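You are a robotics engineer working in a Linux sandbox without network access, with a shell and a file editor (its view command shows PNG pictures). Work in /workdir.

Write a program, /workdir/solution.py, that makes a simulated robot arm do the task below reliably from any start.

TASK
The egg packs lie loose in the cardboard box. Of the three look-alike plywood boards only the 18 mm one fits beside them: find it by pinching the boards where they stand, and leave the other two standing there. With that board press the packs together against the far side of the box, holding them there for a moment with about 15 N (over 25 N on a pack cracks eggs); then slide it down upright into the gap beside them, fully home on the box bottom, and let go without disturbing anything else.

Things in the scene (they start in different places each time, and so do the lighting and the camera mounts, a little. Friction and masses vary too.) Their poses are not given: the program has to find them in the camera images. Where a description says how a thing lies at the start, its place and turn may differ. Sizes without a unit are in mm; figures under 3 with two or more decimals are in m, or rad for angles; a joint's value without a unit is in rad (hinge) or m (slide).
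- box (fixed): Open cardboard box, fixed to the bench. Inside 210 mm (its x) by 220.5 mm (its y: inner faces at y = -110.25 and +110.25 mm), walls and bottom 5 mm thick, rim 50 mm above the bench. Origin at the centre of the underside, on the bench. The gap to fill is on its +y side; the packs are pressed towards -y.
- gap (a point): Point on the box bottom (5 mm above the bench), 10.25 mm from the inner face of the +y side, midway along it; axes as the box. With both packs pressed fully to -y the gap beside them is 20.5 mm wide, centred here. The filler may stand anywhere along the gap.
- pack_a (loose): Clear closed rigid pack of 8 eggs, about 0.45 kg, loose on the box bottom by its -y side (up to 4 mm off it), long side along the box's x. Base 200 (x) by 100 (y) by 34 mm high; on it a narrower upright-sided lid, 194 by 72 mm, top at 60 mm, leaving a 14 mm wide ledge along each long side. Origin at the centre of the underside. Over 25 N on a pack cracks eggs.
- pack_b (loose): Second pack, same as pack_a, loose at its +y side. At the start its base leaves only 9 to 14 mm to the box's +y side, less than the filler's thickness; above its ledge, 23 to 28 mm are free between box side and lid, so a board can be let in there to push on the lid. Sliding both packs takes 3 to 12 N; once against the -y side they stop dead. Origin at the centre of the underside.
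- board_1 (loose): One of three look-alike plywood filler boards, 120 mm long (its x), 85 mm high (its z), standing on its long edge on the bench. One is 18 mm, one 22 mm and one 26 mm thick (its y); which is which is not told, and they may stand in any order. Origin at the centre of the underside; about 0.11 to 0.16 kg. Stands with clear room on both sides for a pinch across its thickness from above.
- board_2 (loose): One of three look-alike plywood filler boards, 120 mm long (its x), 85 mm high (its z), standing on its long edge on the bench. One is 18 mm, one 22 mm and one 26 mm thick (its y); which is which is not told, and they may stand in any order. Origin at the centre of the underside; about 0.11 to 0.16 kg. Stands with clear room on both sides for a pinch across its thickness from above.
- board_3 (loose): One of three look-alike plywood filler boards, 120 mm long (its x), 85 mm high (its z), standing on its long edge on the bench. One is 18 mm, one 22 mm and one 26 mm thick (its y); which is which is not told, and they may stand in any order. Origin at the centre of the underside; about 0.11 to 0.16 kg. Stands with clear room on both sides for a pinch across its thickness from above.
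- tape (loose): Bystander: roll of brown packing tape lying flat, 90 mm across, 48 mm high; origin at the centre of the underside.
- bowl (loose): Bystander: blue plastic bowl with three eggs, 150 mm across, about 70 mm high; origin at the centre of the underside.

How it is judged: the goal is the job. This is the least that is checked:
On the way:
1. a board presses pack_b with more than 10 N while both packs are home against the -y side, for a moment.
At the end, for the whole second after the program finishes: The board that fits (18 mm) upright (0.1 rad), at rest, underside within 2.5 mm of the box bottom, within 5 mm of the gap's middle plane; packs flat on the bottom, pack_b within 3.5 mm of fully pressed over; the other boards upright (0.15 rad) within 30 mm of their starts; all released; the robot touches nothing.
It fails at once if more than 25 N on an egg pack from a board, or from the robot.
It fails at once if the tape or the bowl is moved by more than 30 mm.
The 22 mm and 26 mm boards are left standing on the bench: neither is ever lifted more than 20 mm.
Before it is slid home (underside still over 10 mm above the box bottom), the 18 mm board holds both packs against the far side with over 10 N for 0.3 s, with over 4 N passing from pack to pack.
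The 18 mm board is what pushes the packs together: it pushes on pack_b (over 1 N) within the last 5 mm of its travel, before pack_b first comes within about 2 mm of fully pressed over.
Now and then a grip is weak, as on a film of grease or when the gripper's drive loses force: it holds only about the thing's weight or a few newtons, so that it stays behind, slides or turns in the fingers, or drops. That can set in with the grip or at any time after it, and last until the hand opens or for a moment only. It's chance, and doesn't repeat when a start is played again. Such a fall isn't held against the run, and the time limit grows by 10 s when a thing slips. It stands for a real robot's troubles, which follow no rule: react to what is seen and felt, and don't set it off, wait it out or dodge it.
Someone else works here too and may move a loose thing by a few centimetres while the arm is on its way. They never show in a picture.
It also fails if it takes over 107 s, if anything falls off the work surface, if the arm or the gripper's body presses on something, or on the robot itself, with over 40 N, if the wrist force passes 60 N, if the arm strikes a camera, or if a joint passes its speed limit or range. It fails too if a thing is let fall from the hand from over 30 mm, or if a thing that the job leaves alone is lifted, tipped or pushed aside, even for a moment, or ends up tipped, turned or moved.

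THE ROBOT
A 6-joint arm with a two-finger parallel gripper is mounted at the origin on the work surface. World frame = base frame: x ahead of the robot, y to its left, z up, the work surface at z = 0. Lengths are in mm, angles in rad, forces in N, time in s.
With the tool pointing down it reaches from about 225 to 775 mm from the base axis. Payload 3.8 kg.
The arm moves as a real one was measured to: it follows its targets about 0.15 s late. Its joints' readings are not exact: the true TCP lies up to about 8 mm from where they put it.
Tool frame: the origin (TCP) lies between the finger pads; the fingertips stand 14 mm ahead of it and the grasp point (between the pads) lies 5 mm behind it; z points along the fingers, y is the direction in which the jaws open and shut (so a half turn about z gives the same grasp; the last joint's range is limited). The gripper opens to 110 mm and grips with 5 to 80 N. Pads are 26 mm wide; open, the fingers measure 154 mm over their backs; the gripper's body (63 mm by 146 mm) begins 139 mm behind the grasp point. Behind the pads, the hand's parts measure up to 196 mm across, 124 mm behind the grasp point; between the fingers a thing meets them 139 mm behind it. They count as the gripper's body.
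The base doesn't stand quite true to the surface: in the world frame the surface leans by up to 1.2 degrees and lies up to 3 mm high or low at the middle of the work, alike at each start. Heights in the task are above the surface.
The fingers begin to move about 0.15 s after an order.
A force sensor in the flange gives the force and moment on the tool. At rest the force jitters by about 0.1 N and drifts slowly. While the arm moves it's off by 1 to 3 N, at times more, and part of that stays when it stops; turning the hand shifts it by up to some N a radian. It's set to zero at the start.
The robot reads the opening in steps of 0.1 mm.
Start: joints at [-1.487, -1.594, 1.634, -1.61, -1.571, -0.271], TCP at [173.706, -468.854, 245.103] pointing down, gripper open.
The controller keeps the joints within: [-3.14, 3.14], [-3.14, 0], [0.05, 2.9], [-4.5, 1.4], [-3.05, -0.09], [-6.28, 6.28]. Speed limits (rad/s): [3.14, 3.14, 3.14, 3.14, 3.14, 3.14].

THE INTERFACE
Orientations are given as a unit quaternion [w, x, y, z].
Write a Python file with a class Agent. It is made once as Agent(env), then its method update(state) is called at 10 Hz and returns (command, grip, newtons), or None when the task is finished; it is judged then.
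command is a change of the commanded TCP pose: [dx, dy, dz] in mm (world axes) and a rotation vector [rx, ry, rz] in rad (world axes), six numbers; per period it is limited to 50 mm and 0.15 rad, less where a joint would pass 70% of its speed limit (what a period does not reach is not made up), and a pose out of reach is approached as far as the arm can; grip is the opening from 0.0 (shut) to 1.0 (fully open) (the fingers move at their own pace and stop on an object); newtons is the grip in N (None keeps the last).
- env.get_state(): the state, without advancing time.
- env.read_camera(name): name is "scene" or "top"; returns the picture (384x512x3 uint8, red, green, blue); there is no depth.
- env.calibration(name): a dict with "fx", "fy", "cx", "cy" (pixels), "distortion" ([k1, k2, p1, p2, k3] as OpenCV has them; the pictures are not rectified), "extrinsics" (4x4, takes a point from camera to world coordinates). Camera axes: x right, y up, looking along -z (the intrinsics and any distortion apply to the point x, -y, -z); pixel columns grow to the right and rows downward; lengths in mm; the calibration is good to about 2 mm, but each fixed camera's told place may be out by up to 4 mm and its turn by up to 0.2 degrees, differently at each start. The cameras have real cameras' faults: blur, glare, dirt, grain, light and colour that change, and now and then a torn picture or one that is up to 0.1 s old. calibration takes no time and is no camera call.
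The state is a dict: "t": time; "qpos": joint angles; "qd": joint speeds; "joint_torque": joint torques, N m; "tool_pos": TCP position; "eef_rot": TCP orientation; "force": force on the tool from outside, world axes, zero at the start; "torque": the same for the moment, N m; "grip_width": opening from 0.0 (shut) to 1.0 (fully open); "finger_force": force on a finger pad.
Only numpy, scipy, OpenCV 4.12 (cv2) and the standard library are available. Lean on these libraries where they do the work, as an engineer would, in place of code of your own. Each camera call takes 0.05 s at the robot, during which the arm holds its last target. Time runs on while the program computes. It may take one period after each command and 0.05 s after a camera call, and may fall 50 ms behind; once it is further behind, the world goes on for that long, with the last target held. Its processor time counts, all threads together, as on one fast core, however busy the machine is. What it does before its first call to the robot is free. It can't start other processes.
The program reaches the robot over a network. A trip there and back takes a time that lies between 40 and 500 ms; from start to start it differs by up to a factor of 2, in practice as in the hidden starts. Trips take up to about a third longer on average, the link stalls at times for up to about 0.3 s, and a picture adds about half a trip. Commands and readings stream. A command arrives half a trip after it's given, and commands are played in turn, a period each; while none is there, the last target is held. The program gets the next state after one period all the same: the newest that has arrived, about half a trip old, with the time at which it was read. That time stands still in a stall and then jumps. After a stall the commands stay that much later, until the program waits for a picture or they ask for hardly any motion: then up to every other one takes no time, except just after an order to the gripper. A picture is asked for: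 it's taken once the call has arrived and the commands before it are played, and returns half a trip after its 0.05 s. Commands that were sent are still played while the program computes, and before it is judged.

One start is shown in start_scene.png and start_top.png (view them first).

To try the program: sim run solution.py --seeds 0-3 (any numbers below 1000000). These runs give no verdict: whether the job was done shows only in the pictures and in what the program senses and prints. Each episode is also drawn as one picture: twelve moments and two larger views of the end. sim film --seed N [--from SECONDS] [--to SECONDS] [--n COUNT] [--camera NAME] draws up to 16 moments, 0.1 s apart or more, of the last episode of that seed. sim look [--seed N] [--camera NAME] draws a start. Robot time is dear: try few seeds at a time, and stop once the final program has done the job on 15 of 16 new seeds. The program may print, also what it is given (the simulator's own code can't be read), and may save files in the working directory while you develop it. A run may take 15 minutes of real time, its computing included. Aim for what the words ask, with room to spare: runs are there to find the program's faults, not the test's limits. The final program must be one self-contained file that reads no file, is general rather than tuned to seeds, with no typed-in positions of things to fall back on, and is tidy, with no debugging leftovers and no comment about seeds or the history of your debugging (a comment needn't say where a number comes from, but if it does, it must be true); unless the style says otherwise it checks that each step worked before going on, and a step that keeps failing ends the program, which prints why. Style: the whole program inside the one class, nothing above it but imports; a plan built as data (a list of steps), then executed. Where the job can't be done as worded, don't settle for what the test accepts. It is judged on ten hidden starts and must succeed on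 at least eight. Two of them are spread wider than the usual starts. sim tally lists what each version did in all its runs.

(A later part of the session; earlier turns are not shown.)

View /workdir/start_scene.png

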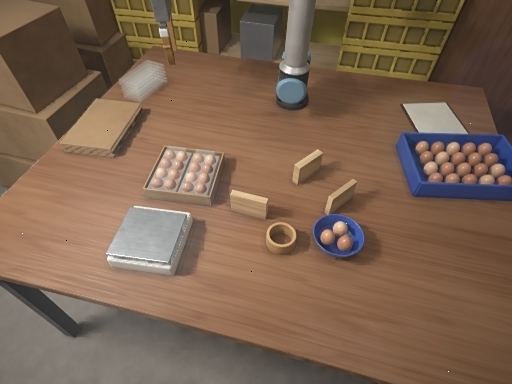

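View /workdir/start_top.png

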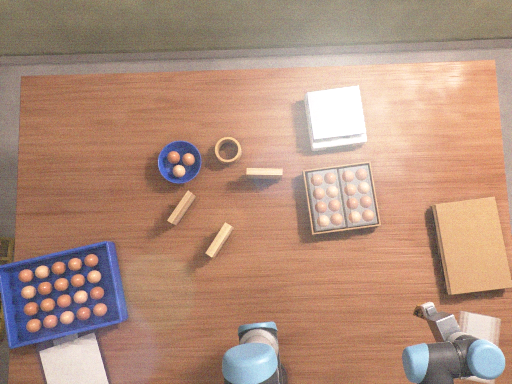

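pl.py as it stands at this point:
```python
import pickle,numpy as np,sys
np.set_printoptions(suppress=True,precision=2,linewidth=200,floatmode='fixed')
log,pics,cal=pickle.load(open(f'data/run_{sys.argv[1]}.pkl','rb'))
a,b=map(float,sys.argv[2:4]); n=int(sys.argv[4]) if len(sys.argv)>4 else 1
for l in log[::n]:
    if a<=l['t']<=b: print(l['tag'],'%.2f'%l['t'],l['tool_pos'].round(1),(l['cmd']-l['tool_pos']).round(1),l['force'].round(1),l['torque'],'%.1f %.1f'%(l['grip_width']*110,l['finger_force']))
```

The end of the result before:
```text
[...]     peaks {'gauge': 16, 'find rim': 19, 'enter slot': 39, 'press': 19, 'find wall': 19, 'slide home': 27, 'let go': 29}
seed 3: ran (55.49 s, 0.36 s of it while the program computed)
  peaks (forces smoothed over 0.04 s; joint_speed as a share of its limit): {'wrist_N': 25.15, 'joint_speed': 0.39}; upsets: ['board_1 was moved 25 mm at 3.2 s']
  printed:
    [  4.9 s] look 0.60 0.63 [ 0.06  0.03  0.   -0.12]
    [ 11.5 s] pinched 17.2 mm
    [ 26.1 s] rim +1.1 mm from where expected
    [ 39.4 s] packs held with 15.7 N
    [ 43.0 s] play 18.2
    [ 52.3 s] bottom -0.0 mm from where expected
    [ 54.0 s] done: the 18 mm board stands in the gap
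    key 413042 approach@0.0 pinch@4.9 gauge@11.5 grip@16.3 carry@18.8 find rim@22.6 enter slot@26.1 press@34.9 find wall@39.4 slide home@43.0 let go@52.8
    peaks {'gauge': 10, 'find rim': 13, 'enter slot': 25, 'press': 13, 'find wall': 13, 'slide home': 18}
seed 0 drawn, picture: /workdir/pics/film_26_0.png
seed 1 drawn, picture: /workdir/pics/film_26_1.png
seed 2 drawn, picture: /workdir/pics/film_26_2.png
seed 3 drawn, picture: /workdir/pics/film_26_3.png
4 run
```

View /workdir/pics/film_26_2.png

```bash
cd /workdir; python pl.py 390079 0 60 3; python pl.py 399772 4 13 3
```

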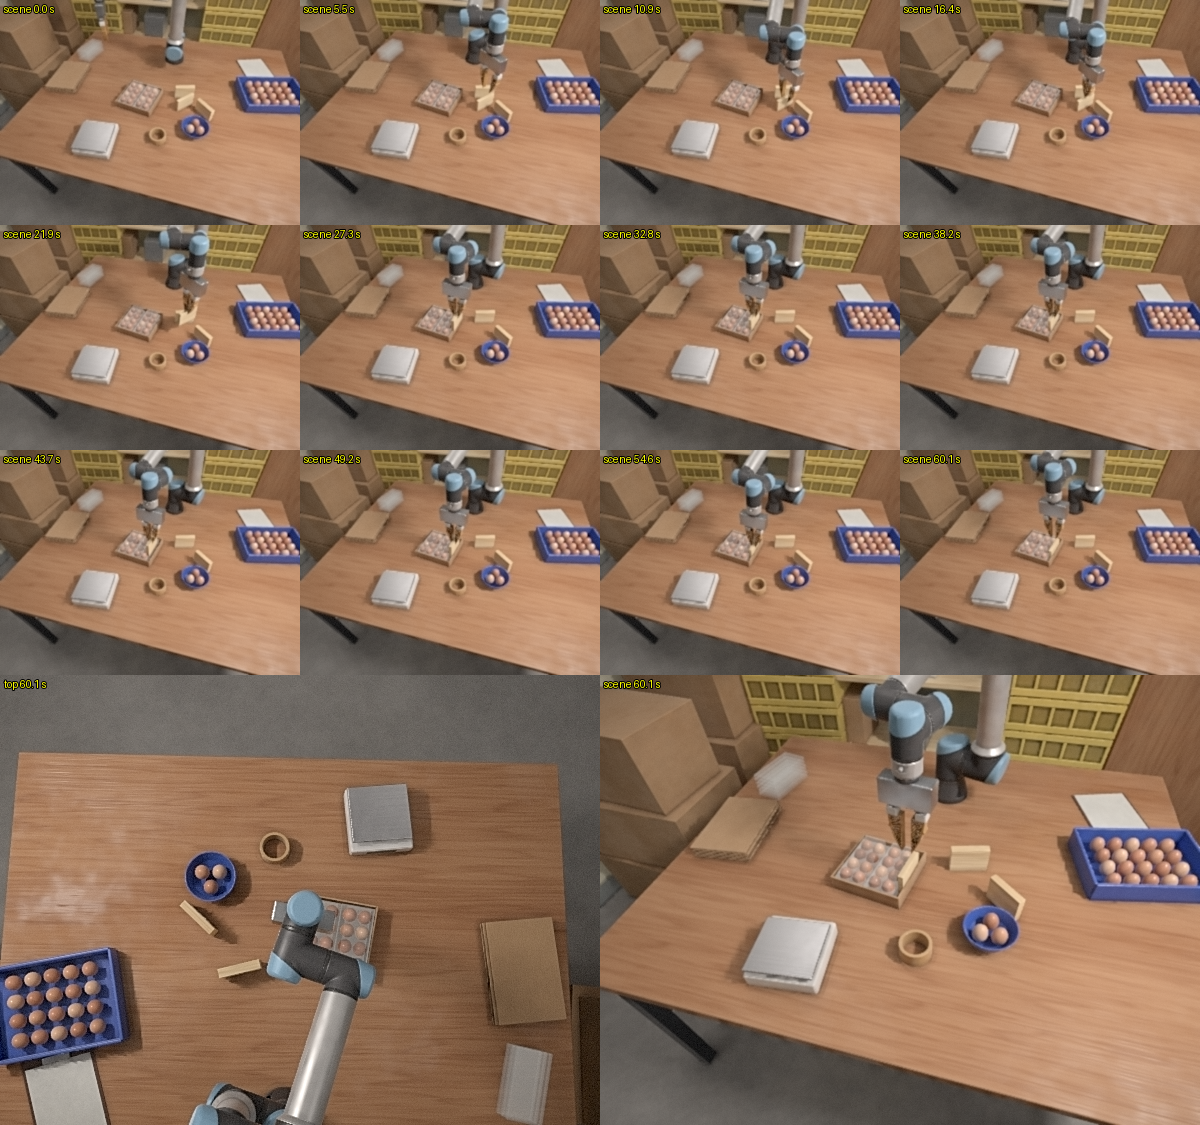

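```text
approach 0.00 [ 173.70 -468.90  245.10] [ 1.90  2.90 -0.50] [0.00 0.00 0.00] [0.00 0.00 0.00] 110.0 0.0
approach 1.81 [ 175.20 -466.60  244.70] [26.70 39.30 -6.60] [-1.10  0.30  0.50] [-0.12  0.08  0.00] 100.9 0.0
approach 2.11 [ 195.50 -437.20  239.80] [ 55.70  82.50 -13.90] [-0.50  0.40 -0.10] [-0.10  0.07 -0.02] 52.2 0.0
approach 2.41 [ 239.50 -373.60  229.20] [ 74.20 110.80 -18.70] [1.20 0.20 1.10] [-0.06  0.05 -0.03] 52.0 0.0
approach 2.71 [ 299.70 -286.10  214.40] [ 79.70 120.10 -20.20] [2.70 0.60 0.90] [-0.00  0.01 -0.07] 52.0 0.0
approach 3.00 [ 363.20 -193.00  198.70] [ 75.30 114.00 -19.10] [ 1.10  4.30 -0.50] [ 0.06 -0.04 -0.10] 52.0 0.0
approach 3.31 [ 425.60 -100.30  183.20] [ 55.60  84.20 -14.20] [ 2.40  8.80 -0.60] [ 0.13 -0.07 -0.12] 52.0 0.0
approach 3.60 [470.30 -33.40 172.00] [27.40 41.50 -7.00] [ 3.10  8.30 -2.20] [ 0.16 -0.10 -0.15] 52.0 0.0
approach 3.90 [494.50   3.40 165.70] [ 3.10  4.60 -0.70] [ 2.00  9.80 -0.20] [ 0.19 -0.10 -0.15] 52.0 0.0
approach 4.20 [497.60   8.00 165.00] [ 0.10  0.10 -0.00] [ 2.20  9.10 -0.40] [ 0.06 -0.04 -0.16] 52.0 0.0
pinch 5.26 [497.70   8.10 164.80] [ -0.10   0.00 -26.30] [ 2.00  9.70 -0.30] [ 0.06 -0.03 -0.16] 52.0 0.0
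pinch 5.55 [497.70   8.10 146.10] [ -0.10   0.00 -34.10] [3.40 8.90 0.40] [ 0.07 -0.01 -0.16] 52.0 0.0
pinch 5.86 [497.60   8.10 116.80] [ 0.10 -0.00 -4.80] [ 2.50  8.80 -0.50] [ 0.07 -0.04 -0.15] 52.0 0.0
pinch 6.15 [497.60   8.10 112.10] [ 0.00 -0.00 -0.10] [2.10 9.30 0.20] [ 0.07 -0.03 -0.16] 52.0 0.0
pinch 6.46 [497.60   8.10 112.00] [-0.00  0.00 -3.00] [1.70 9.30 0.30] [ 0.07 -0.03 -0.16] 52.0 0.0
pinch 6.74 [497.60   8.10 110.00] [-0.00  0.00 -4.00] [2.40 9.00 0.60] [ 0.06 -0.03 -0.16] 52.0 0.0
pinch 7.06 [497.60   8.10 106.80] [-0.00  0.00 -3.80] [3.00 9.10 0.00] [ 0.06 -0.03 -0.16] 52.0 0.0
pinch 7.35 [497.60   8.10 103.90] [ 0.00 -0.00 -3.90] [1.80 8.70 0.50] [ 0.06 -0.02 -0.15] 52.0 0.0
pinch 7.66 [497.60   8.10 100.80] [-0.00  0.00 -3.80] [2.00 8.70 0.50] [ 0.07 -0.04 -0.16] 52.0 0.0
pinch 7.96 [497.60   8.10  97.80] [-0.00  0.00 -3.80] [3.00 8.90 0.50] [ 0.07 -0.02 -0.15] 52.0 0.0
pinch 8.26 [497.60   8.10  94.80] [-0.00 -0.00 -2.80] [2.30 9.20 0.40] [ 0.07 -0.03 -0.16] 52.0 0.0
pinch 8.54 [497.60   8.10  92.30] [ 0.00 -0.00 -0.30] [2.20 9.40 0.10] [ 0.07 -0.03 -0.16] 52.0 0.0
pinch 8.82 [497.60   8.10  92.00] [  0.00  -0.00 -11.00] [2.10 9.20 0.50] [ 0.07 -0.02 -0.16] 52.0 0.0
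pinch 9.16 [497.70   8.10  84.50] [-0.00  0.00 -5.50] [2.50 8.80 0.80] [ 0.07 -0.03 -0.16] 52.0 0.0
pinch 9.44 [497.60   8.10  79.20] [ 0.00 -0.00 -0.20] [2.10 9.40 0.20] [ 0.06 -0.03 -0.16] 52.0 0.0
pinch 9.76 [497.60   8.10  79.00] [-0.00 -0.00 -0.00] [2.30 9.30 0.30] [ 0.07 -0.04 -0.16] 52.0 0.0
pinch 10.06 [497.60   8.10  79.00] [ 0.00 -0.00  0.00] [2.30 9.40 0.30] [ 0.07 -0.03 -0.16] 46.2 0.0
pinch 10.35 [497.60   8.10  79.00] [-0.00 -0.00 -0.00] [2.20 9.30 0.40] [ 0.07 -0.03 -0.17] 32.0 0.0
pinch 10.65 [497.60   8.10  79.00] [0.00 0.00 0.00] [ 2.90  8.70 -0.30] [-0.15 -0.08 -0.16] 17.2 10.5
gauge 10.94 [497.60   8.10  79.00] [0.00 0.00 0.00] [ 2.80  9.30 -0.00] [ 0.04 -0.05 -0.16] 17.3 9.8
gauge 11.26 [497.60   8.10  79.00] [-0.00  0.00  3.40] [2.90 9.30 0.40] [ 0.05 -0.04 -0.16] 30.3 0.0
gauge 11.56 [497.50   8.10  80.60] [ 0.10 -0.00 28.00] [ 2.60  9.10 -0.50] [ 0.07 -0.04 -0.16] 32.0 0.0
gauge 11.85 [497.70   8.10 101.00] [-0.10  0.00 11.00] [1.70 8.70 1.40] [ 0.07 -0.03 -0.15] 32.0 0.0
gauge 12.13 [497.70   8.10 111.60] [-0.10  0.00  0.40] [ 2.50  8.90 -0.10] [ 0.07 -0.02 -0.16] 32.0 0.0
gauge 12.46 [497.60   8.10 112.00] [-0.00 -0.00  0.00] [2.40 8.90 0.10] [ 0.07 -0.03 -0.15] 32.0 0.0
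gauge 12.76 [497.60   8.10 112.00] [-0.00 -0.00 -1.80] [2.40 9.10 0.20] [ 0.07 -0.03 -0.16] 6.2 0.0
gauge 13.05 [497.60   8.10 110.70] [-0.00  0.00 -2.30] [2.40 9.00 0.40] [ 0.06 -0.03 -0.16] 0.5 0.0
gauge 13.36 [497.60   8.10 108.90] [-0.00 -0.00 -2.30] [2.70 9.10 0.40] [ 0.06 -0.02 -0.15] 0.5 0.0
gauge 13.66 [497.60   8.10 107.10] [-0.00  0.00 -2.30] [2.90 9.20 0.30] [ 0.07 -0.03 -0.16] 0.5 0.0
gauge 13.95 [497.60   8.10 105.30] [-0.00 -0.00 -2.20] [ 2.30  9.60 -0.30] [ 0.07 -0.04 -0.16] 0.5 0.0
gauge 14.24 [497.60   8.10 103.70] [-0.00  0.00 -2.40] [2.70 9.60 0.50] [ 0.07 -0.04 -0.16] 0.5 0.0
gauge 14.56 [497.80   8.00 102.20] [-0.20  0.10 -1.40] [-0.50 10.00  9.00] [ 0.19  0.93 -0.16] 0.5 4.6
gauge 14.86 [498.00   8.00 101.80] [-0.30  0.10  4.00] [-3.20 10.20 16.70] [ 0.31  1.94 -0.17] 0.5 8.3
gauge 15.15 [497.70   8.10 105.10] [-0.00  0.00  0.60] [2.10 8.40 0.20] [ 0.07 -0.03 -0.15] 0.5 0.0
grip 15.46 [497.60   8.10 105.70] [-0.00  0.00  0.00] [ 2.40  8.80 -0.10] [ 0.07 -0.04 -0.15] 0.5 0.0
grip 15.76 [497.60   8.10 105.70] [-0.00 -0.00 -0.00] [ 2.40  8.90 -0.30] [ 0.07 -0.04 -0.16] 27.1 0.0
grip 16.05 [497.60   8.10 105.70] [ -0.00   0.00 -16.30] [ 2.40  8.90 -0.20] [ 0.06 -0.03 -0.16] 34.0 0.0
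grip 16.35 [497.70   8.10  95.40] [ -0.10   0.00 -14.90] [1.90 8.50 0.30] [ 0.06 -0.03 -0.15] 34.0 0.0
grip 16.66 [497.50   8.10  81.40] [ 0.10 -0.00 -0.90] [2.10 9.40 0.20] [ 0.08 -0.02 -0.16] 34.0 0.0
grip 16.95 [497.60   8.10  80.60] [-0.00 -0.00 -0.00] [1.90 9.00 0.50] [ 0.07 -0.02 -0.16] 34.0 0.0
grip 17.26 [497.60   8.10  80.60] [-0.00 -0.00 -0.00] [2.00 9.00 0.40] [ 0.07 -0.03 -0.16] 32.7 0.0
grip 17.52 [497.60   8.10  80.60] [-0.00  0.00 -0.00] [2.30 9.00 0.60] [ 0.01 -0.03 -0.16] 20.3 0.1
grip 17.85 [497.60   8.10  80.50] [ 0.10 -0.00  0.10] [ 2.30  9.40 -0.60] [ 0.08 -0.03 -0.16] 15.4 80.0
grip 18.15 [497.60   8.00  80.60] [0.00 0.00 0.00] [2.00 9.00 0.10] [-0.06  0.00 -0.16] 17.3 6.7
grip 18.45 [497.60   8.00  80.60] [0.00 0.00 0.00] [1.80 9.10 0.30] [-0.06  0.00 -0.16] 17.3 6.7
grip 18.76 [497.60   8.10  80.60] [0.00 0.00 0.00] [2.10 8.80 0.20] [-0.05 -0.01 -0.16] 13.8 80.0
carry 19.03 [497.60   8.00  80.60] [ 0.00  0.00 33.20] [2.10 8.70 0.20] [-0.05 -0.05 -0.16] 13.8 80.0
carry 19.35 [497.50   8.10 100.60] [ 0.10 -0.00 68.60] [ 2.50  9.20 -2.60] [ 0.07 -0.04 -0.17] 13.8 80.0
carry 19.66 [498.00   8.00 154.90] [ 1.50 -3.00 30.70] [ 0.50  8.80 -0.10] [ 0.07 -0.04 -0.16] 13.8 80.0
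carry 19.96 [498.70   6.60 183.90] [ 23.60 -39.70   1.70] [ 1.90 10.20 -0.50] [ 0.21  0.05 -0.16] 13.8 80.0
carry 20.26 [515.30 -21.00 185.60] [ 41.70 -70.10  -0.00] [ 3.10 10.80 -1.20] [ 0.16  0.02 -0.16] 13.8 80.0
carry 20.56 [547.80 -75.00 185.70] [ 37.90 -64.10  -0.10] [ 2.10  9.00 -1.10] [ 0.05 -0.04 -0.16] 13.8 80.0
carry 20.86 [ 579.00 -127.30  185.60] [ 13.90 -23.50  -3.40] [ 2.30  8.10 -1.30] [-0.06 -0.12 -0.17] 13.8 80.0
carry 21.16 [ 592.10 -149.70  183.90] [  0.70  -1.20 -27.90] [ 3.00  9.40 -1.10] [-0.01 -0.07 -0.16] 13.8 80.0
carry 21.43 [ 592.80 -150.80  164.80] [  0.00  -0.00 -12.20] [ 2.80  9.30 -0.70] [ 0.05 -0.03 -0.16] 13.8 80.0
carry 21.75 [ 592.70 -150.80  152.80] [ 0.10 -0.10 -0.20] [ 2.20  9.40 -0.90] [ 0.06 -0.03 -0.16] 13.8 80.0
find rim 22.02 [ 592.80 -150.80  152.50] [ 0.10 -0.00 -1.30] [ 2.10  9.60 -0.70] [ 0.06 -0.03 -0.16] 13.8 80.0
find rim 22.35 [ 592.80 -150.80  151.60] [ 0.00 -0.00 -2.60] [ 2.20  9.30 -0.30] [ 0.07 -0.03 -0.16] 13.8 80.0
find rim 22.65 [ 592.80 -150.80  149.60] [ 0.00 -0.00 -2.60] [ 1.80  9.50 -0.40] [ 0.06 -0.02 -0.17] 13.8 80.0
find rim 22.96 [ 592.80 -150.80  147.40] [ 0.10 -0.00 -2.60] [ 2.50 10.10 -0.10] [ 0.06 -0.03 -0.17] 13.8 80.0
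find rim 23.26 [ 592.80 -150.80  145.30] [ 0.10 -0.00 -2.60] [ 2.60  9.90 -0.70] [ 0.06 -0.03 -0.17] 13.8 80.0
find rim 23.56 [ 592.80 -150.80  143.20] [ 0.10 -0.00 -2.60] [ 2.20 10.00 -0.80] [ 0.06 -0.04 -0.17] 13.8 80.0
find rim 23.86 [ 592.80 -150.80  141.10] [ 0.10 -0.00 -2.60] [ 2.40  9.50 -0.70] [ 0.06 -0.03 -0.16] 13.8 80.0
find rim 24.12 [ 592.80 -150.80  139.30] [ 0.10 -0.00 -2.70] [ 2.30  9.20 -0.90] [ 0.05 -0.03 -0.17] 13.8 80.0
find rim 24.46 [ 592.80 -150.80  137.00] [ 0.10 -0.00 -2.50] [ 2.00  9.60 -0.80] [ 0.06 -0.03 -0.16] 13.8 80.0
find rim 24.76 [ 592.80 -150.80  134.90] [ 0.10 -0.00 -2.50] [ 2.70 10.00 -1.10] [ 0.06 -0.03 -0.18] 13.8 80.0
find rim 25.06 [ 592.80 -150.80  132.80] [ 0.10 -0.00 -2.60] [ 2.40  9.60 -1.10] [ 0.06 -0.04 -0.16] 13.8 80.0
find rim 25.35 [ 593.00 -150.90  131.60] [-0.10  0.10 -2.00] [-1.90 11.10 13.00] [ 0.61  1.50 -0.17] 13.8 80.0
enter slot 25.65 [ 593.10 -151.10  131.30] [-0.30  0.30  4.50] [-5.10 12.00 21.40] [ 0.86  2.61 -0.17] 13.8 80.0
enter slot 25.94 [ 592.80 -150.90  134.90] [0.00 0.00 0.90] [ 2.50  9.70 -0.80] [ 0.06 -0.05 -0.16] 13.8 80.0
enter slot 26.26 [ 592.80 -150.80  135.70] [ 0.20 -0.60  0.10] [ 2.60  9.50 -1.40] [ 0.06 -0.05 -0.16] 13.8 80.0
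enter slot 26.55 [ 592.80 -151.10  135.70] [ 0.40 -2.20  0.10] [ 2.40  9.10 -1.50] [ 0.07 -0.04 -0.15] 13.8 80.0
enter slot 26.80 [ 593.00 -152.40  135.70] [ 0.50 -2.40  0.10] [ 2.10  9.00 -0.80] [ 0.06 -0.03 -0.16] 13.8 80.0
enter slot 27.14 [ 593.30 -153.90  135.70] [ 0.50 -2.40  0.10] [ 2.30  9.40 -1.40] [ 0.08 -0.04 -0.16] 13.8 80.0
enter slot 27.46 [ 593.70 -155.90  135.70] [ 0.50 -2.20  0.10] [ 2.00  9.60 -1.70] [ 0.06 -0.05 -0.16] 13.8 80.0
enter slot 27.76 [ 594.00 -157.50  135.70] [ 0.50 -2.30  0.10] [ 2.00  9.60 -1.00] [ 0.06 -0.03 -0.17] 13.8 80.0
enter slot 28.03 [ 594.30 -159.10  135.70] [ 0.50 -2.40  0.10] [ 2.60 10.00 -1.00] [ 0.06 -0.04 -0.17] 13.8 80.0
enter slot 28.35 [ 594.60 -161.00  135.70] [ 0.50 -2.30  0.10] [ 3.00  9.60 -1.20] [ 0.06 -0.04 -0.16] 13.8 80.0
enter slot 28.62 [ 594.90 -162.50  135.70] [ 0.50 -2.40  0.10] [ 2.50  9.30 -1.50] [ 0.06 -0.04 -0.16] 13.8 80.0
enter slot 28.96 [ 595.30 -164.50  135.70] [ 0.50 -2.20  0.10] [ 2.70  9.80 -1.50] [ 0.06 -0.04 -0.16] 13.8 80.0
enter slot 29.26 [ 595.60 -166.10  135.70] [ 0.50 -2.30  0.10] [ 2.40 10.10 -1.50] [ 0.06 -0.03 -0.18] 13.8 80.0
enter slot 29.53 [ 595.90 -167.80  135.70] [ 0.50 -2.40  0.10] [ 2.70  9.90 -1.00] [ 0.06 -0.03 -0.17] 13.8 80.0
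enter slot 29.85 [ 596.20 -169.60  135.70] [ 0.50 -2.30  0.10] [ 2.50  9.60 -1.20] [ 0.06 -0.04 -0.16] 13.8 80.0
enter slot 30.16 [ 596.60 -171.40  135.70] [ 0.50 -2.30  0.10] [ 1.70  9.70 -1.00] [ 0.06 -0.03 -0.16] 13.8 80.0
enter slot 30.46 [ 596.90 -173.10  135.70] [ 0.50 -2.30  0.10] [ 2.60 10.30 -1.30] [ 0.06 -0.04 -0.18] 13.8 80.0
enter slot 30.76 [ 597.20 -174.90  135.70] [ 0.50 -2.30  0.10] [ 2.30 10.30 -1.40] [ 0.07 -0.04 -0.18] 13.8 80.0
enter slot 31.04 [ 597.50 -176.60  135.70] [ 0.50 -2.40  0.10] [ 2.30  9.70 -1.20] [ 0.06 -0.04 -0.17] 13.8 80.0
enter slot 31.36 [ 597.80 -178.40  135.70] [ 0.50 -2.30  0.10] [ 2.10  9.40 -0.80] [ 0.06 -0.04 -0.16] 13.8 80.0
enter slot 31.66 [ 598.20 -180.00  135.70] [ 0.40 -1.90  0.10] [ 2.00 10.70 -0.80] [ 0.54 -0.00 -0.24] 13.8 80.0
enter slot 31.96 [ 598.40 -181.40  135.60] [-0.40  2.30  0.20] [ 1.30 12.20 -0.40] [ 0.88  0.18 -0.19] 13.8 80.0
enter slot 32.26 [ 598.20 -180.20  135.70] [-0.20  1.10  0.10] [ 1.60  9.50 -1.00] [ 0.07 -0.03 -0.16] 13.8 80.0
enter slot 32.56 [ 597.90 -179.10  135.70] [ 0.10 -0.00 -0.30] [ 2.00  9.70 -0.90] [ 0.06 -0.03 -0.16] 13.8 80.0
enter slot 32.85 [ 597.90 -179.10  135.60] [ 0.10 -0.00 -1.30] [ 1.90  9.60 -0.60] [ 0.07 -0.03 -0.16] 13.8 80.0
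enter slot 33.14 [ 597.90 -179.10  134.50] [ 0.10 -0.00 -1.50] [ 1.60  9.40 -0.90] [ 0.06 -0.03 -0.17] 13.8 80.0
enter slot 33.46 [ 597.90 -179.10  133.30] [ 0.10 -0.00 -1.40] [ 1.90  9.40 -0.90] [ 0.06 -0.03 -0.15] 13.8 80.0
enter slot 33.76 [ 597.90 -179.10  132.10] [ 0.10 -0.00 -1.40] [ 2.00  9.50 -1.20] [ 0.06 -0.03 -0.16] 13.8 80.0
enter slot 34.06 [ 597.90 -179.10  130.90] [ 0.10 -0.00 -1.40] [ 2.30  9.30 -0.90] [ 0.05 -0.03 -0.16] 13.8 80.0
enter slot 34.36 [ 597.90 -179.10  129.70] [ 0.10 -0.00 -1.40] [ 2.10  9.00 -0.60] [ 0.05 -0.02 -0.16] 13.8 80.0
enter slot 34.66 [ 597.90 -179.10  128.50] [ 0.10 -0.00 -1.40] [ 2.40  9.30 -0.40] [ 0.06 -0.02 -0.16] 13.8 80.0
enter slot 34.94 [ 597.90 -179.10  127.30] [ 0.10 -0.00 -1.50] [ 2.30  9.10 -0.70] [ 0.05 -0.03 -0.16] 13.8 80.0
enter slot 35.24 [ 597.90 -179.10  126.20] [ 0.10 -0.00 -1.40] [ 2.00  9.60 -0.50] [ 0.06 -0.02 -0.16] 13.8 80.0
enter slot 35.55 [ 597.90 -179.10  125.00] [ 0.10 -0.00 -0.70] [ 1.90  9.40 -0.70] [ 0.06 -0.03 -0.16] 13.8 80.0
press 35.86 [ 597.90 -179.10  124.20] [ 0.20 -0.80  0.10] [ 1.80  9.50 -0.50] [ 0.06 -0.02 -0.16] 13.8 80.0
press 36.12 [ 598.00 -179.40  124.20] [ 0.40 -1.60  0.10] [ 1.90  9.40 -0.60] [ 0.06 -0.03 -0.16] 13.8 80.0
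press 36.46 [ 598.20 -180.70  124.20] [ 0.30 -1.60  0.10] [ 1.90  9.40 -0.40] [ 0.06 -0.03 -0.16] 13.8 80.0
press 36.75 [ 598.40 -181.50  124.10] [ 0.40 -1.90  0.20] [ 1.70 11.50 -0.20] [ 0.86  0.14 -0.17] 13.8 80.0
press 37.06 [ 598.70 -182.70  124.20] [ 0.40 -1.90  0.10] [ 1.50 11.30 -0.00] [ 0.87  0.13 -0.17] 13.8 80.0
press 37.36 [ 598.90 -183.90  124.20] [ 0.30 -1.90  0.10] [ 1.80 11.90 -0.10] [ 0.89  0.14 -0.17] 13.8 80.0
press 37.66 [ 599.10 -185.10  124.20] [ 0.30 -1.90  0.10] [ 1.90 11.80 -0.50] [ 0.88  0.12 -0.17] 13.8 80.0
press 37.96 [ 599.30 -186.00  124.10] [ 0.40 -2.10  0.20] [ 1.50 13.90  0.40] [ 1.52  0.24 -0.24] 13.8 80.0
press 38.26 [ 599.50 -187.10  124.10] [ 0.40 -2.30  0.20] [ 1.90 14.40  0.30] [ 1.76  0.32 -0.20] 13.8 80.0
press 38.56 [ 599.70 -188.10  124.10] [ 0.40 -2.40  0.20] [ 1.60 15.60  0.80] [ 2.21  0.44 -0.23] 13.8 80.0
press 38.83 [ 599.90 -188.80  124.10] [ 0.30 -2.60  0.20] [ 1.40 17.70  2.30] [ 3.03  0.57 -0.26] 13.8 80.1
press 38.92 [ 600.00 -189.00  124.10] [ 0.30 -2.60  0.20] [ 1.00 18.20  2.50] [ 3.28  0.56 -0.27] 13.8 80.1
press 39.46 [ 600.20 -189.80  124.10] [ 0.10 -2.20  0.20] [ 0.20 20.80  4.00] [ 4.20  0.83 -0.28] 13.8 80.2
press 39.76 [ 600.30 -190.00  124.10] [ 0.20 -2.40  0.20] [-0.10 21.60  4.50] [ 4.47  0.92 -0.29] 13.8 80.3
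press 40.06 [ 600.30 -190.30  124.10] [ 0.20 -2.50  0.20] [-0.40 22.40  4.50] [ 4.80  1.03 -0.29] 13.8 80.3
press 40.35 [ 600.40 -190.60  124.10] [ 0.20 -2.50  0.20] [-1.00 23.00  5.10] [ 5.11  1.14 -0.29] 13.8 80.4
press 40.66 [ 600.40 -190.80  124.10] [ 0.10 -2.30  0.20] [-1.10 23.70  5.40] [ 5.34  1.23 -0.31] 13.8 80.4
press 40.96 [ 600.50 -190.80  124.10] [ 0.10 -2.30  0.20] [-1.20 24.20  5.50] [ 5.43  1.24 -0.30] 13.8 80.4
find wall 41.26 [ 600.50 -190.90  124.10] [-0.50  1.40  0.20] [-1.10 24.10  5.60] [ 5.45  1.26 -0.30] 13.8 80.4
find wall 41.46 [ 600.40 -190.50  124.10] [-1.50  7.80  0.00] [ 0.10 21.20  4.60] [ 4.41  0.77 -0.28] 13.6 80.4
find wall 41.86 [ 599.30 -185.20  124.10] [-1.00  6.10  0.00] [ 1.70  8.50 -0.90] [ 0.05 -0.03 -0.16] 13.8 80.0
find wall 42.15 [ 598.40 -180.00  124.00] [-0.10  1.00  0.10] [ 2.30  9.50 -0.50] [ 0.08 -0.03 -0.16] 13.8 80.0
find wall 42.46 [ 598.20 -179.00  124.00] [-0.00  0.40  0.10] [ 2.20  9.40 -0.70] [ 0.06 -0.03 -0.16] 13.8 80.0
find wall 42.76 [ 598.20 -178.90  124.00] [-0.20  1.40  0.10] [ 2.20  9.00 -0.80] [ 0.05 -0.03 -0.15] 13.8 80.0
find wall 43.03 [ 598.00 -178.00  124.00] [-0.20  1.50  0.10] [ 2.00  9.10 -0.90] [ 0.06 -0.03 -0.16] 13.8 80.0
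find wall 43.35 [ 597.80 -176.80  124.00] [-0.20  1.50  0.10] [ 1.80  9.30 -1.00] [ 0.05 -0.03 -0.17] 13.8 80.0
find wall 43.66 [ 597.60 -175.70  124.00] [-0.20  1.50  0.10] [ 2.50  9.20 -1.30] [ 0.05 -0.04 -0.16] 13.8 80.0
find wall 43.95 [ 597.40 -174.60  124.00] [-0.20  1.50  0.10] [ 2.80  8.80 -1.00] [ 0.05 -0.03 -0.16] 13.8 80.0
find wall 44.26 [ 597.20 -173.40  124.00] [-0.20  1.50  0.10] [ 2.30  9.20 -1.10] [ 0.06 -0.04 -0.15] 13.8 80.0
find wall 44.54 [ 597.00 -172.30  124.00] [-0.20  1.50  0.10] [ 2.30  9.20 -1.10] [ 0.06 -0.04 -0.16] 13.8 80.0
find wall 44.86 [ 596.80 -171.10  124.00] [-0.20  1.50  0.10] [ 2.70  8.60 -1.70] [ 0.06 -0.04 -0.16] 13.8 80.0
find wall 45.15 [ 596.60 -170.20  124.00] [-0.20  1.30  0.10] [ 2.40  7.70 -1.10] [-0.42 -0.09 -0.21] 13.8 80.0
slide home 45.45 [ 596.50 -169.50  124.10] [ 0.10 -0.50 -0.00] [ 3.10  6.60 -1.20] [-0.93 -0.21 -0.21] 13.8 80.0
slide home 45.76 [ 596.50 -169.80  124.10] [ 0.10 -0.10  0.00] [ 2.50  7.90 -1.00] [-0.25 -0.04 -0.19] 13.8 80.0
slide home 46.06 [ 596.50 -170.00  124.00] [ 0.10  0.10 -0.60] [ 2.30  8.40 -0.70] [-0.16 -0.03 -0.18] 13.8 80.0
slide home 46.35 [ 596.50 -170.00  123.70] [ 0.00  0.10 -1.30] [ 2.60  8.40 -0.60] [-0.16 -0.06 -0.18] 13.8 80.0
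slide home 46.65 [ 596.50 -170.00  122.80] [ 0.00  0.10 -1.30] [ 2.40  8.10 -0.80] [-0.18 -0.08 -0.19] 13.8 80.0
slide home 46.95 [ 596.50 -170.00  121.90] [ 0.00  0.10 -1.30] [ 2.40  8.90 -0.60] [-0.19 -0.09 -0.19] 13.8 80.0
slide home 47.24 [ 596.50 -170.10  120.90] [ 0.00  0.10 -1.30] [ 2.50  8.60 -0.40] [-0.21 -0.09 -0.20] 13.8 80.0
slide home 47.55 [ 596.50 -170.10  119.90] [ 0.00  0.10 -1.30] [ 2.50  8.30 -0.30] [-0.23 -0.09 -0.19] 13.8 80.0
slide home 47.84 [ 596.50 -170.10  119.00] [ 0.00  0.10 -1.30] [ 2.70  8.40 -0.10] [-0.25 -0.10 -0.20] 13.8 80.0
slide home 48.15 [ 596.50 -170.10  118.00] [ 0.00  0.10 -1.30] [3.00 8.50 0.10] [-0.26 -0.09 -0.21] 13.8 80.0
slide home 48.46 [ 596.50 -170.10  117.10] [ 0.00  0.10 -1.00] [2.90 8.50 0.10] [-0.28 -0.10 -0.21] 13.8 80.0
slide home 48.75 [ 596.50 -170.10  116.30] [ 0.00  0.10 -0.20] [ 2.80  8.70 -0.00] [-0.30 -0.11 -0.21] 13.8 80.0
slide home 49.06 [ 596.50 -170.10  116.10] [ 0.30 -1.30 -0.00] [2.80 8.50 0.10] [-0.29 -0.10 -0.21] 13.8 80.0
slide home 49.35 [ 596.70 -171.20  116.00] [ 0.10 -0.20  0.10] [ 2.40  9.50 -0.80] [ 0.05 -0.03 -0.16] 13.8 80.0
slide home 49.65 [ 596.80 -171.40  116.00] [ 0.10 -0.00 -2.90] [ 2.50  9.60 -0.90] [ 0.06 -0.03 -0.16] 13.8 80.0
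slide home 49.94 [ 596.80 -171.40  114.40] [ 0.10 -0.00 -3.90] [ 2.20  9.30 -0.40] [ 0.05 -0.02 -0.15] 13.8 80.0
slide home 50.26 [ 596.80 -171.40  111.40] [ 0.10 -0.00 -3.80] [ 2.40  9.50 -0.40] [ 0.07 -0.02 -0.16] 13.8 80.0
slide home 50.56 [ 596.80 -171.40  108.80] [ 0.10 -0.00 -3.90] [2.30 9.40 0.20] [ 0.06 -0.01 -0.16] 13.8 80.0
slide home 50.86 [ 596.80 -171.40  106.00] [ 0.10 -0.00 -3.80] [ 2.60  9.40 -0.50] [ 0.06 -0.03 -0.16] 13.8 80.0
slide home 51.16 [ 596.80 -171.40  103.40] [ 0.10 -0.00 -3.90] [ 1.80  9.90 -0.90] [ 0.06 -0.03 -0.16] 13.8 80.0
slide home 51.46 [ 596.70 -171.40  100.60] [ 0.10 -0.00 -3.90] [ 2.10 10.10 -1.10] [ 0.06 -0.03 -0.17] 13.8 80.0
slide home 51.76 [ 596.80 -171.40   97.80] [ 0.10 -0.00 -3.90] [ 2.20 10.00 -0.50] [ 0.06 -0.03 -0.17] 13.8 80.0
slide home 52.05 [ 596.80 -171.40   95.10] [ 0.10 -0.00 -3.30] [ 1.90  9.50 -0.80] [ 0.06 -0.04 -0.16] 13.8 80.0
slide home 52.34 [ 596.80 -171.40   92.60] [ 0.10 -0.00 -0.80] [ 2.80  9.30 -0.80] [ 0.06 -0.03 -0.16] 13.8 80.0
slide home 52.62 [ 596.70 -171.40   91.70] [ 0.10 -0.00 -0.70] [ 2.30  9.40 -0.60] [ 0.05 -0.03 -0.16] 13.8 80.0
slide home 52.94 [ 596.80 -171.40   91.50] [ 0.10 -0.00 -1.60] [ 2.20  9.60 -0.70] [ 0.06 -0.03 -0.16] 13.8 80.0
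slide home 53.26 [ 596.80 -171.40   90.40] [ 0.10 -0.00 -1.50] [ 2.40  9.70 -0.70] [ 0.06 -0.03 -0.17] 13.8 80.0
slide home 53.56 [ 596.80 -171.40   89.30] [ 0.10 -0.00 -1.60] [ 2.20  9.90 -0.70] [ 0.06 -0.03 -0.16] 13.8 80.0
slide home 53.78 [ 596.80 -171.40   88.50] [ 0.10 -0.00 -1.60] [ 1.80  9.50 -0.60] [ 0.06 -0.02 -0.16] 13.8 80.0
slide home 54.16 [ 596.80 -171.40   87.20] [ 0.10 -0.00 -1.40] [ 1.80  9.20 -0.80] [ 0.06 -0.02 -0.16] 13.8 80.0
slide home 54.44 [ 596.90 -171.50   86.80] [-0.00  0.10 -1.40] [-1.10 10.00  7.60] [ 0.31  0.98 -0.18] 13.8 80.0
slide home 54.76 [ 597.00 -171.70   86.70] [-0.10  0.30  0.30] [-3.60 10.40 13.60] [ 0.42  1.87 -0.18] 13.8 80.0
let go 55.06 [ 596.80 -171.60   87.00] [-0.00  0.10 -0.00] [2.00 9.10 0.20] [-0.24  0.01 -0.18] 13.8 80.0
let go 55.35 [ 596.80 -171.40   86.90] [ 0.00 -0.00  4.30] [ 2.40  9.70 -0.00] [ 0.07 -0.04 -0.17] 26.6 0.0
let go 55.64 [ 596.70 -171.40   88.90] [ 0.10 -0.10 45.40] [ 1.90  9.90 -0.80] [ 0.07 -0.03 -0.18] 27.9 0.0
let go 55.95 [ 596.90 -171.50  122.80] [-0.10  0.10 42.20] [ 2.00  9.80 -0.70] [ 0.07 -0.03 -0.17] 27.9 0.0
approach 4.17 [417.50 -20.30 187.40] [ 61.00 116.40 -15.20] [-3.50  2.10  0.80] [ 0.05 -0.04  0.01] 52.0 0.0
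approach 4.43 [458.00  55.80 177.70] [ 45.50  86.50 -11.40] [-0.20  1.00 -0.30] [ 0.09 -0.06  0.01] 52.0 0.0
approach 4.73 [491.50 119.30 169.40] [17.20 32.80 -4.40] [2.10 0.90 1.60] [ 0.13 -0.08  0.01] 52.0 0.0
approach 5.06 [506.60 148.20 165.50] [ 2.10  3.90 -0.50] [ 0.10  0.90 -0.60] [ 0.05 -0.03  0.01] 52.0 0.0
approach 5.36 [508.60 151.90 165.00] [ 0.10  0.10 -0.00] [0.00 0.80 0.10] [ 0.03 -0.03  0.01] 52.0 0.0
pinch 6.66 [508.70 152.10 165.00] [ -0.00  -0.00 -26.50] [-0.10  0.70  0.50] [ 0.04 -0.02  0.01] 52.0 0.0
pinch 6.94 [509.00 152.10 153.00] [ -0.30  -0.00 -41.00] [0.90 1.50 1.30] [ 0.02 -0.02  0.02] 52.0 0.0
pinch 7.26 [508.70 152.10 119.50] [ 0.00  0.00 -7.50] [-0.00  0.60 -0.00] [ 0.02 -0.02  0.02] 52.0 0.0
pinch 7.56 [508.70 152.10 112.20] [ 0.00  0.00 -0.20] [0.20 1.10 0.10] [ 0.02 -0.02  0.01] 52.0 0.0
pinch 7.84 [508.70 152.10 112.00] [-0.00  0.00 -2.00] [-0.20  1.00 -0.20] [ 0.02 -0.02  0.01] 52.0 0.0
pinch 8.13 [508.70 152.10 111.40] [-0.00 -0.00 -4.00] [0.10 1.20 0.40] [ 0.02 -0.02  0.02] 52.0 0.0
pinch 8.46 [508.70 152.10 108.40] [ 0.00  0.00 -4.00] [ 1.20  0.90 -0.20] [ 0.02 -0.01  0.01] 52.0 0.0
pinch 8.72 [508.70 152.10 106.00] [-0.00  0.00 -4.00] [ 0.90  0.60 -0.60] [ 0.02 -0.02 -0.00] 52.0 0.0
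pinch 9.04 [508.70 152.10 103.30] [-0.00  0.00 -4.00] [0.60 0.70 0.10] [ 0.03 -0.02  0.01] 52.0 0.0
pinch 9.36 [508.70 152.10 100.30] [ 0.00  0.00 -4.00] [0.60 0.90 0.40] [ 0.03 -0.02 -0.00] 52.0 0.0
pinch 9.62 [508.70 152.10  98.00] [-0.00  0.00 -4.00] [-0.10  0.70  0.20] [ 0.03 -0.03  0.01] 52.0 0.0
pinch 9.96 [508.70 152.10  95.40] [-0.00 -0.00 -3.40] [ 0.10  0.60 -0.00] [ 0.02 -0.02  0.01] 52.0 0.0
pinch 10.25 [508.70 152.10  93.10] [-0.00  0.00 -1.10] [ 0.30  0.20 -0.10] [ 0.02 -0.02  0.00] 52.0 0.0
pinch 10.54 [508.70 152.10  92.00] [ 0.00  0.00 -6.50] [ 0.30  0.70 -0.30] [ 0.02 -0.01  0.00] 52.0 0.0
pinch 10.83 [508.80 152.10  90.80] [ -0.10  -0.00 -11.80] [ 0.00 -0.00  0.40] [ 0.02 -0.02  0.00] 52.0 0.0
pinch 11.13 [508.70 152.10  80.80] [ 0.10  0.00 -1.80] [ 0.20  1.30 -0.00] [ 0.02 -0.02  0.00] 52.0 0.0
pinch 11.46 [508.70 152.10  79.00] [ 0.00  0.00 -0.00] [0.10 1.00 0.50] [ 0.03 -0.03  0.01] 52.0 0.0
pinch 11.75 [508.70 152.10  79.00] [-0.00 -0.00 -0.00] [0.30 0.80 0.50] [ 0.03 -0.03  0.01] 52.0 0.0
pinch 12.04 [508.70 152.10  79.00] [0.00 0.00 0.00] [0.20 0.70 0.50] [ 0.03 -0.03  0.01] 44.5 0.0
pinch 12.36 [508.70 152.10  79.00] [-0.00 -0.00 -0.00] [0.20 1.00 0.40] [ 0.03 -0.02  0.01] 29.1 0.0
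pinch 12.66 [508.70 152.10  79.00] [0.00 0.00 0.00] [0.20 0.80 0.10] [ 0.03 -0.04  0.00] 17.2 9.9
gauge 12.96 [508.70 152.10  79.00] [ 0.00 -0.00  0.00] [0.50 0.70 0.00] [ 0.04 -0.04  0.01] 17.2 9.9
```

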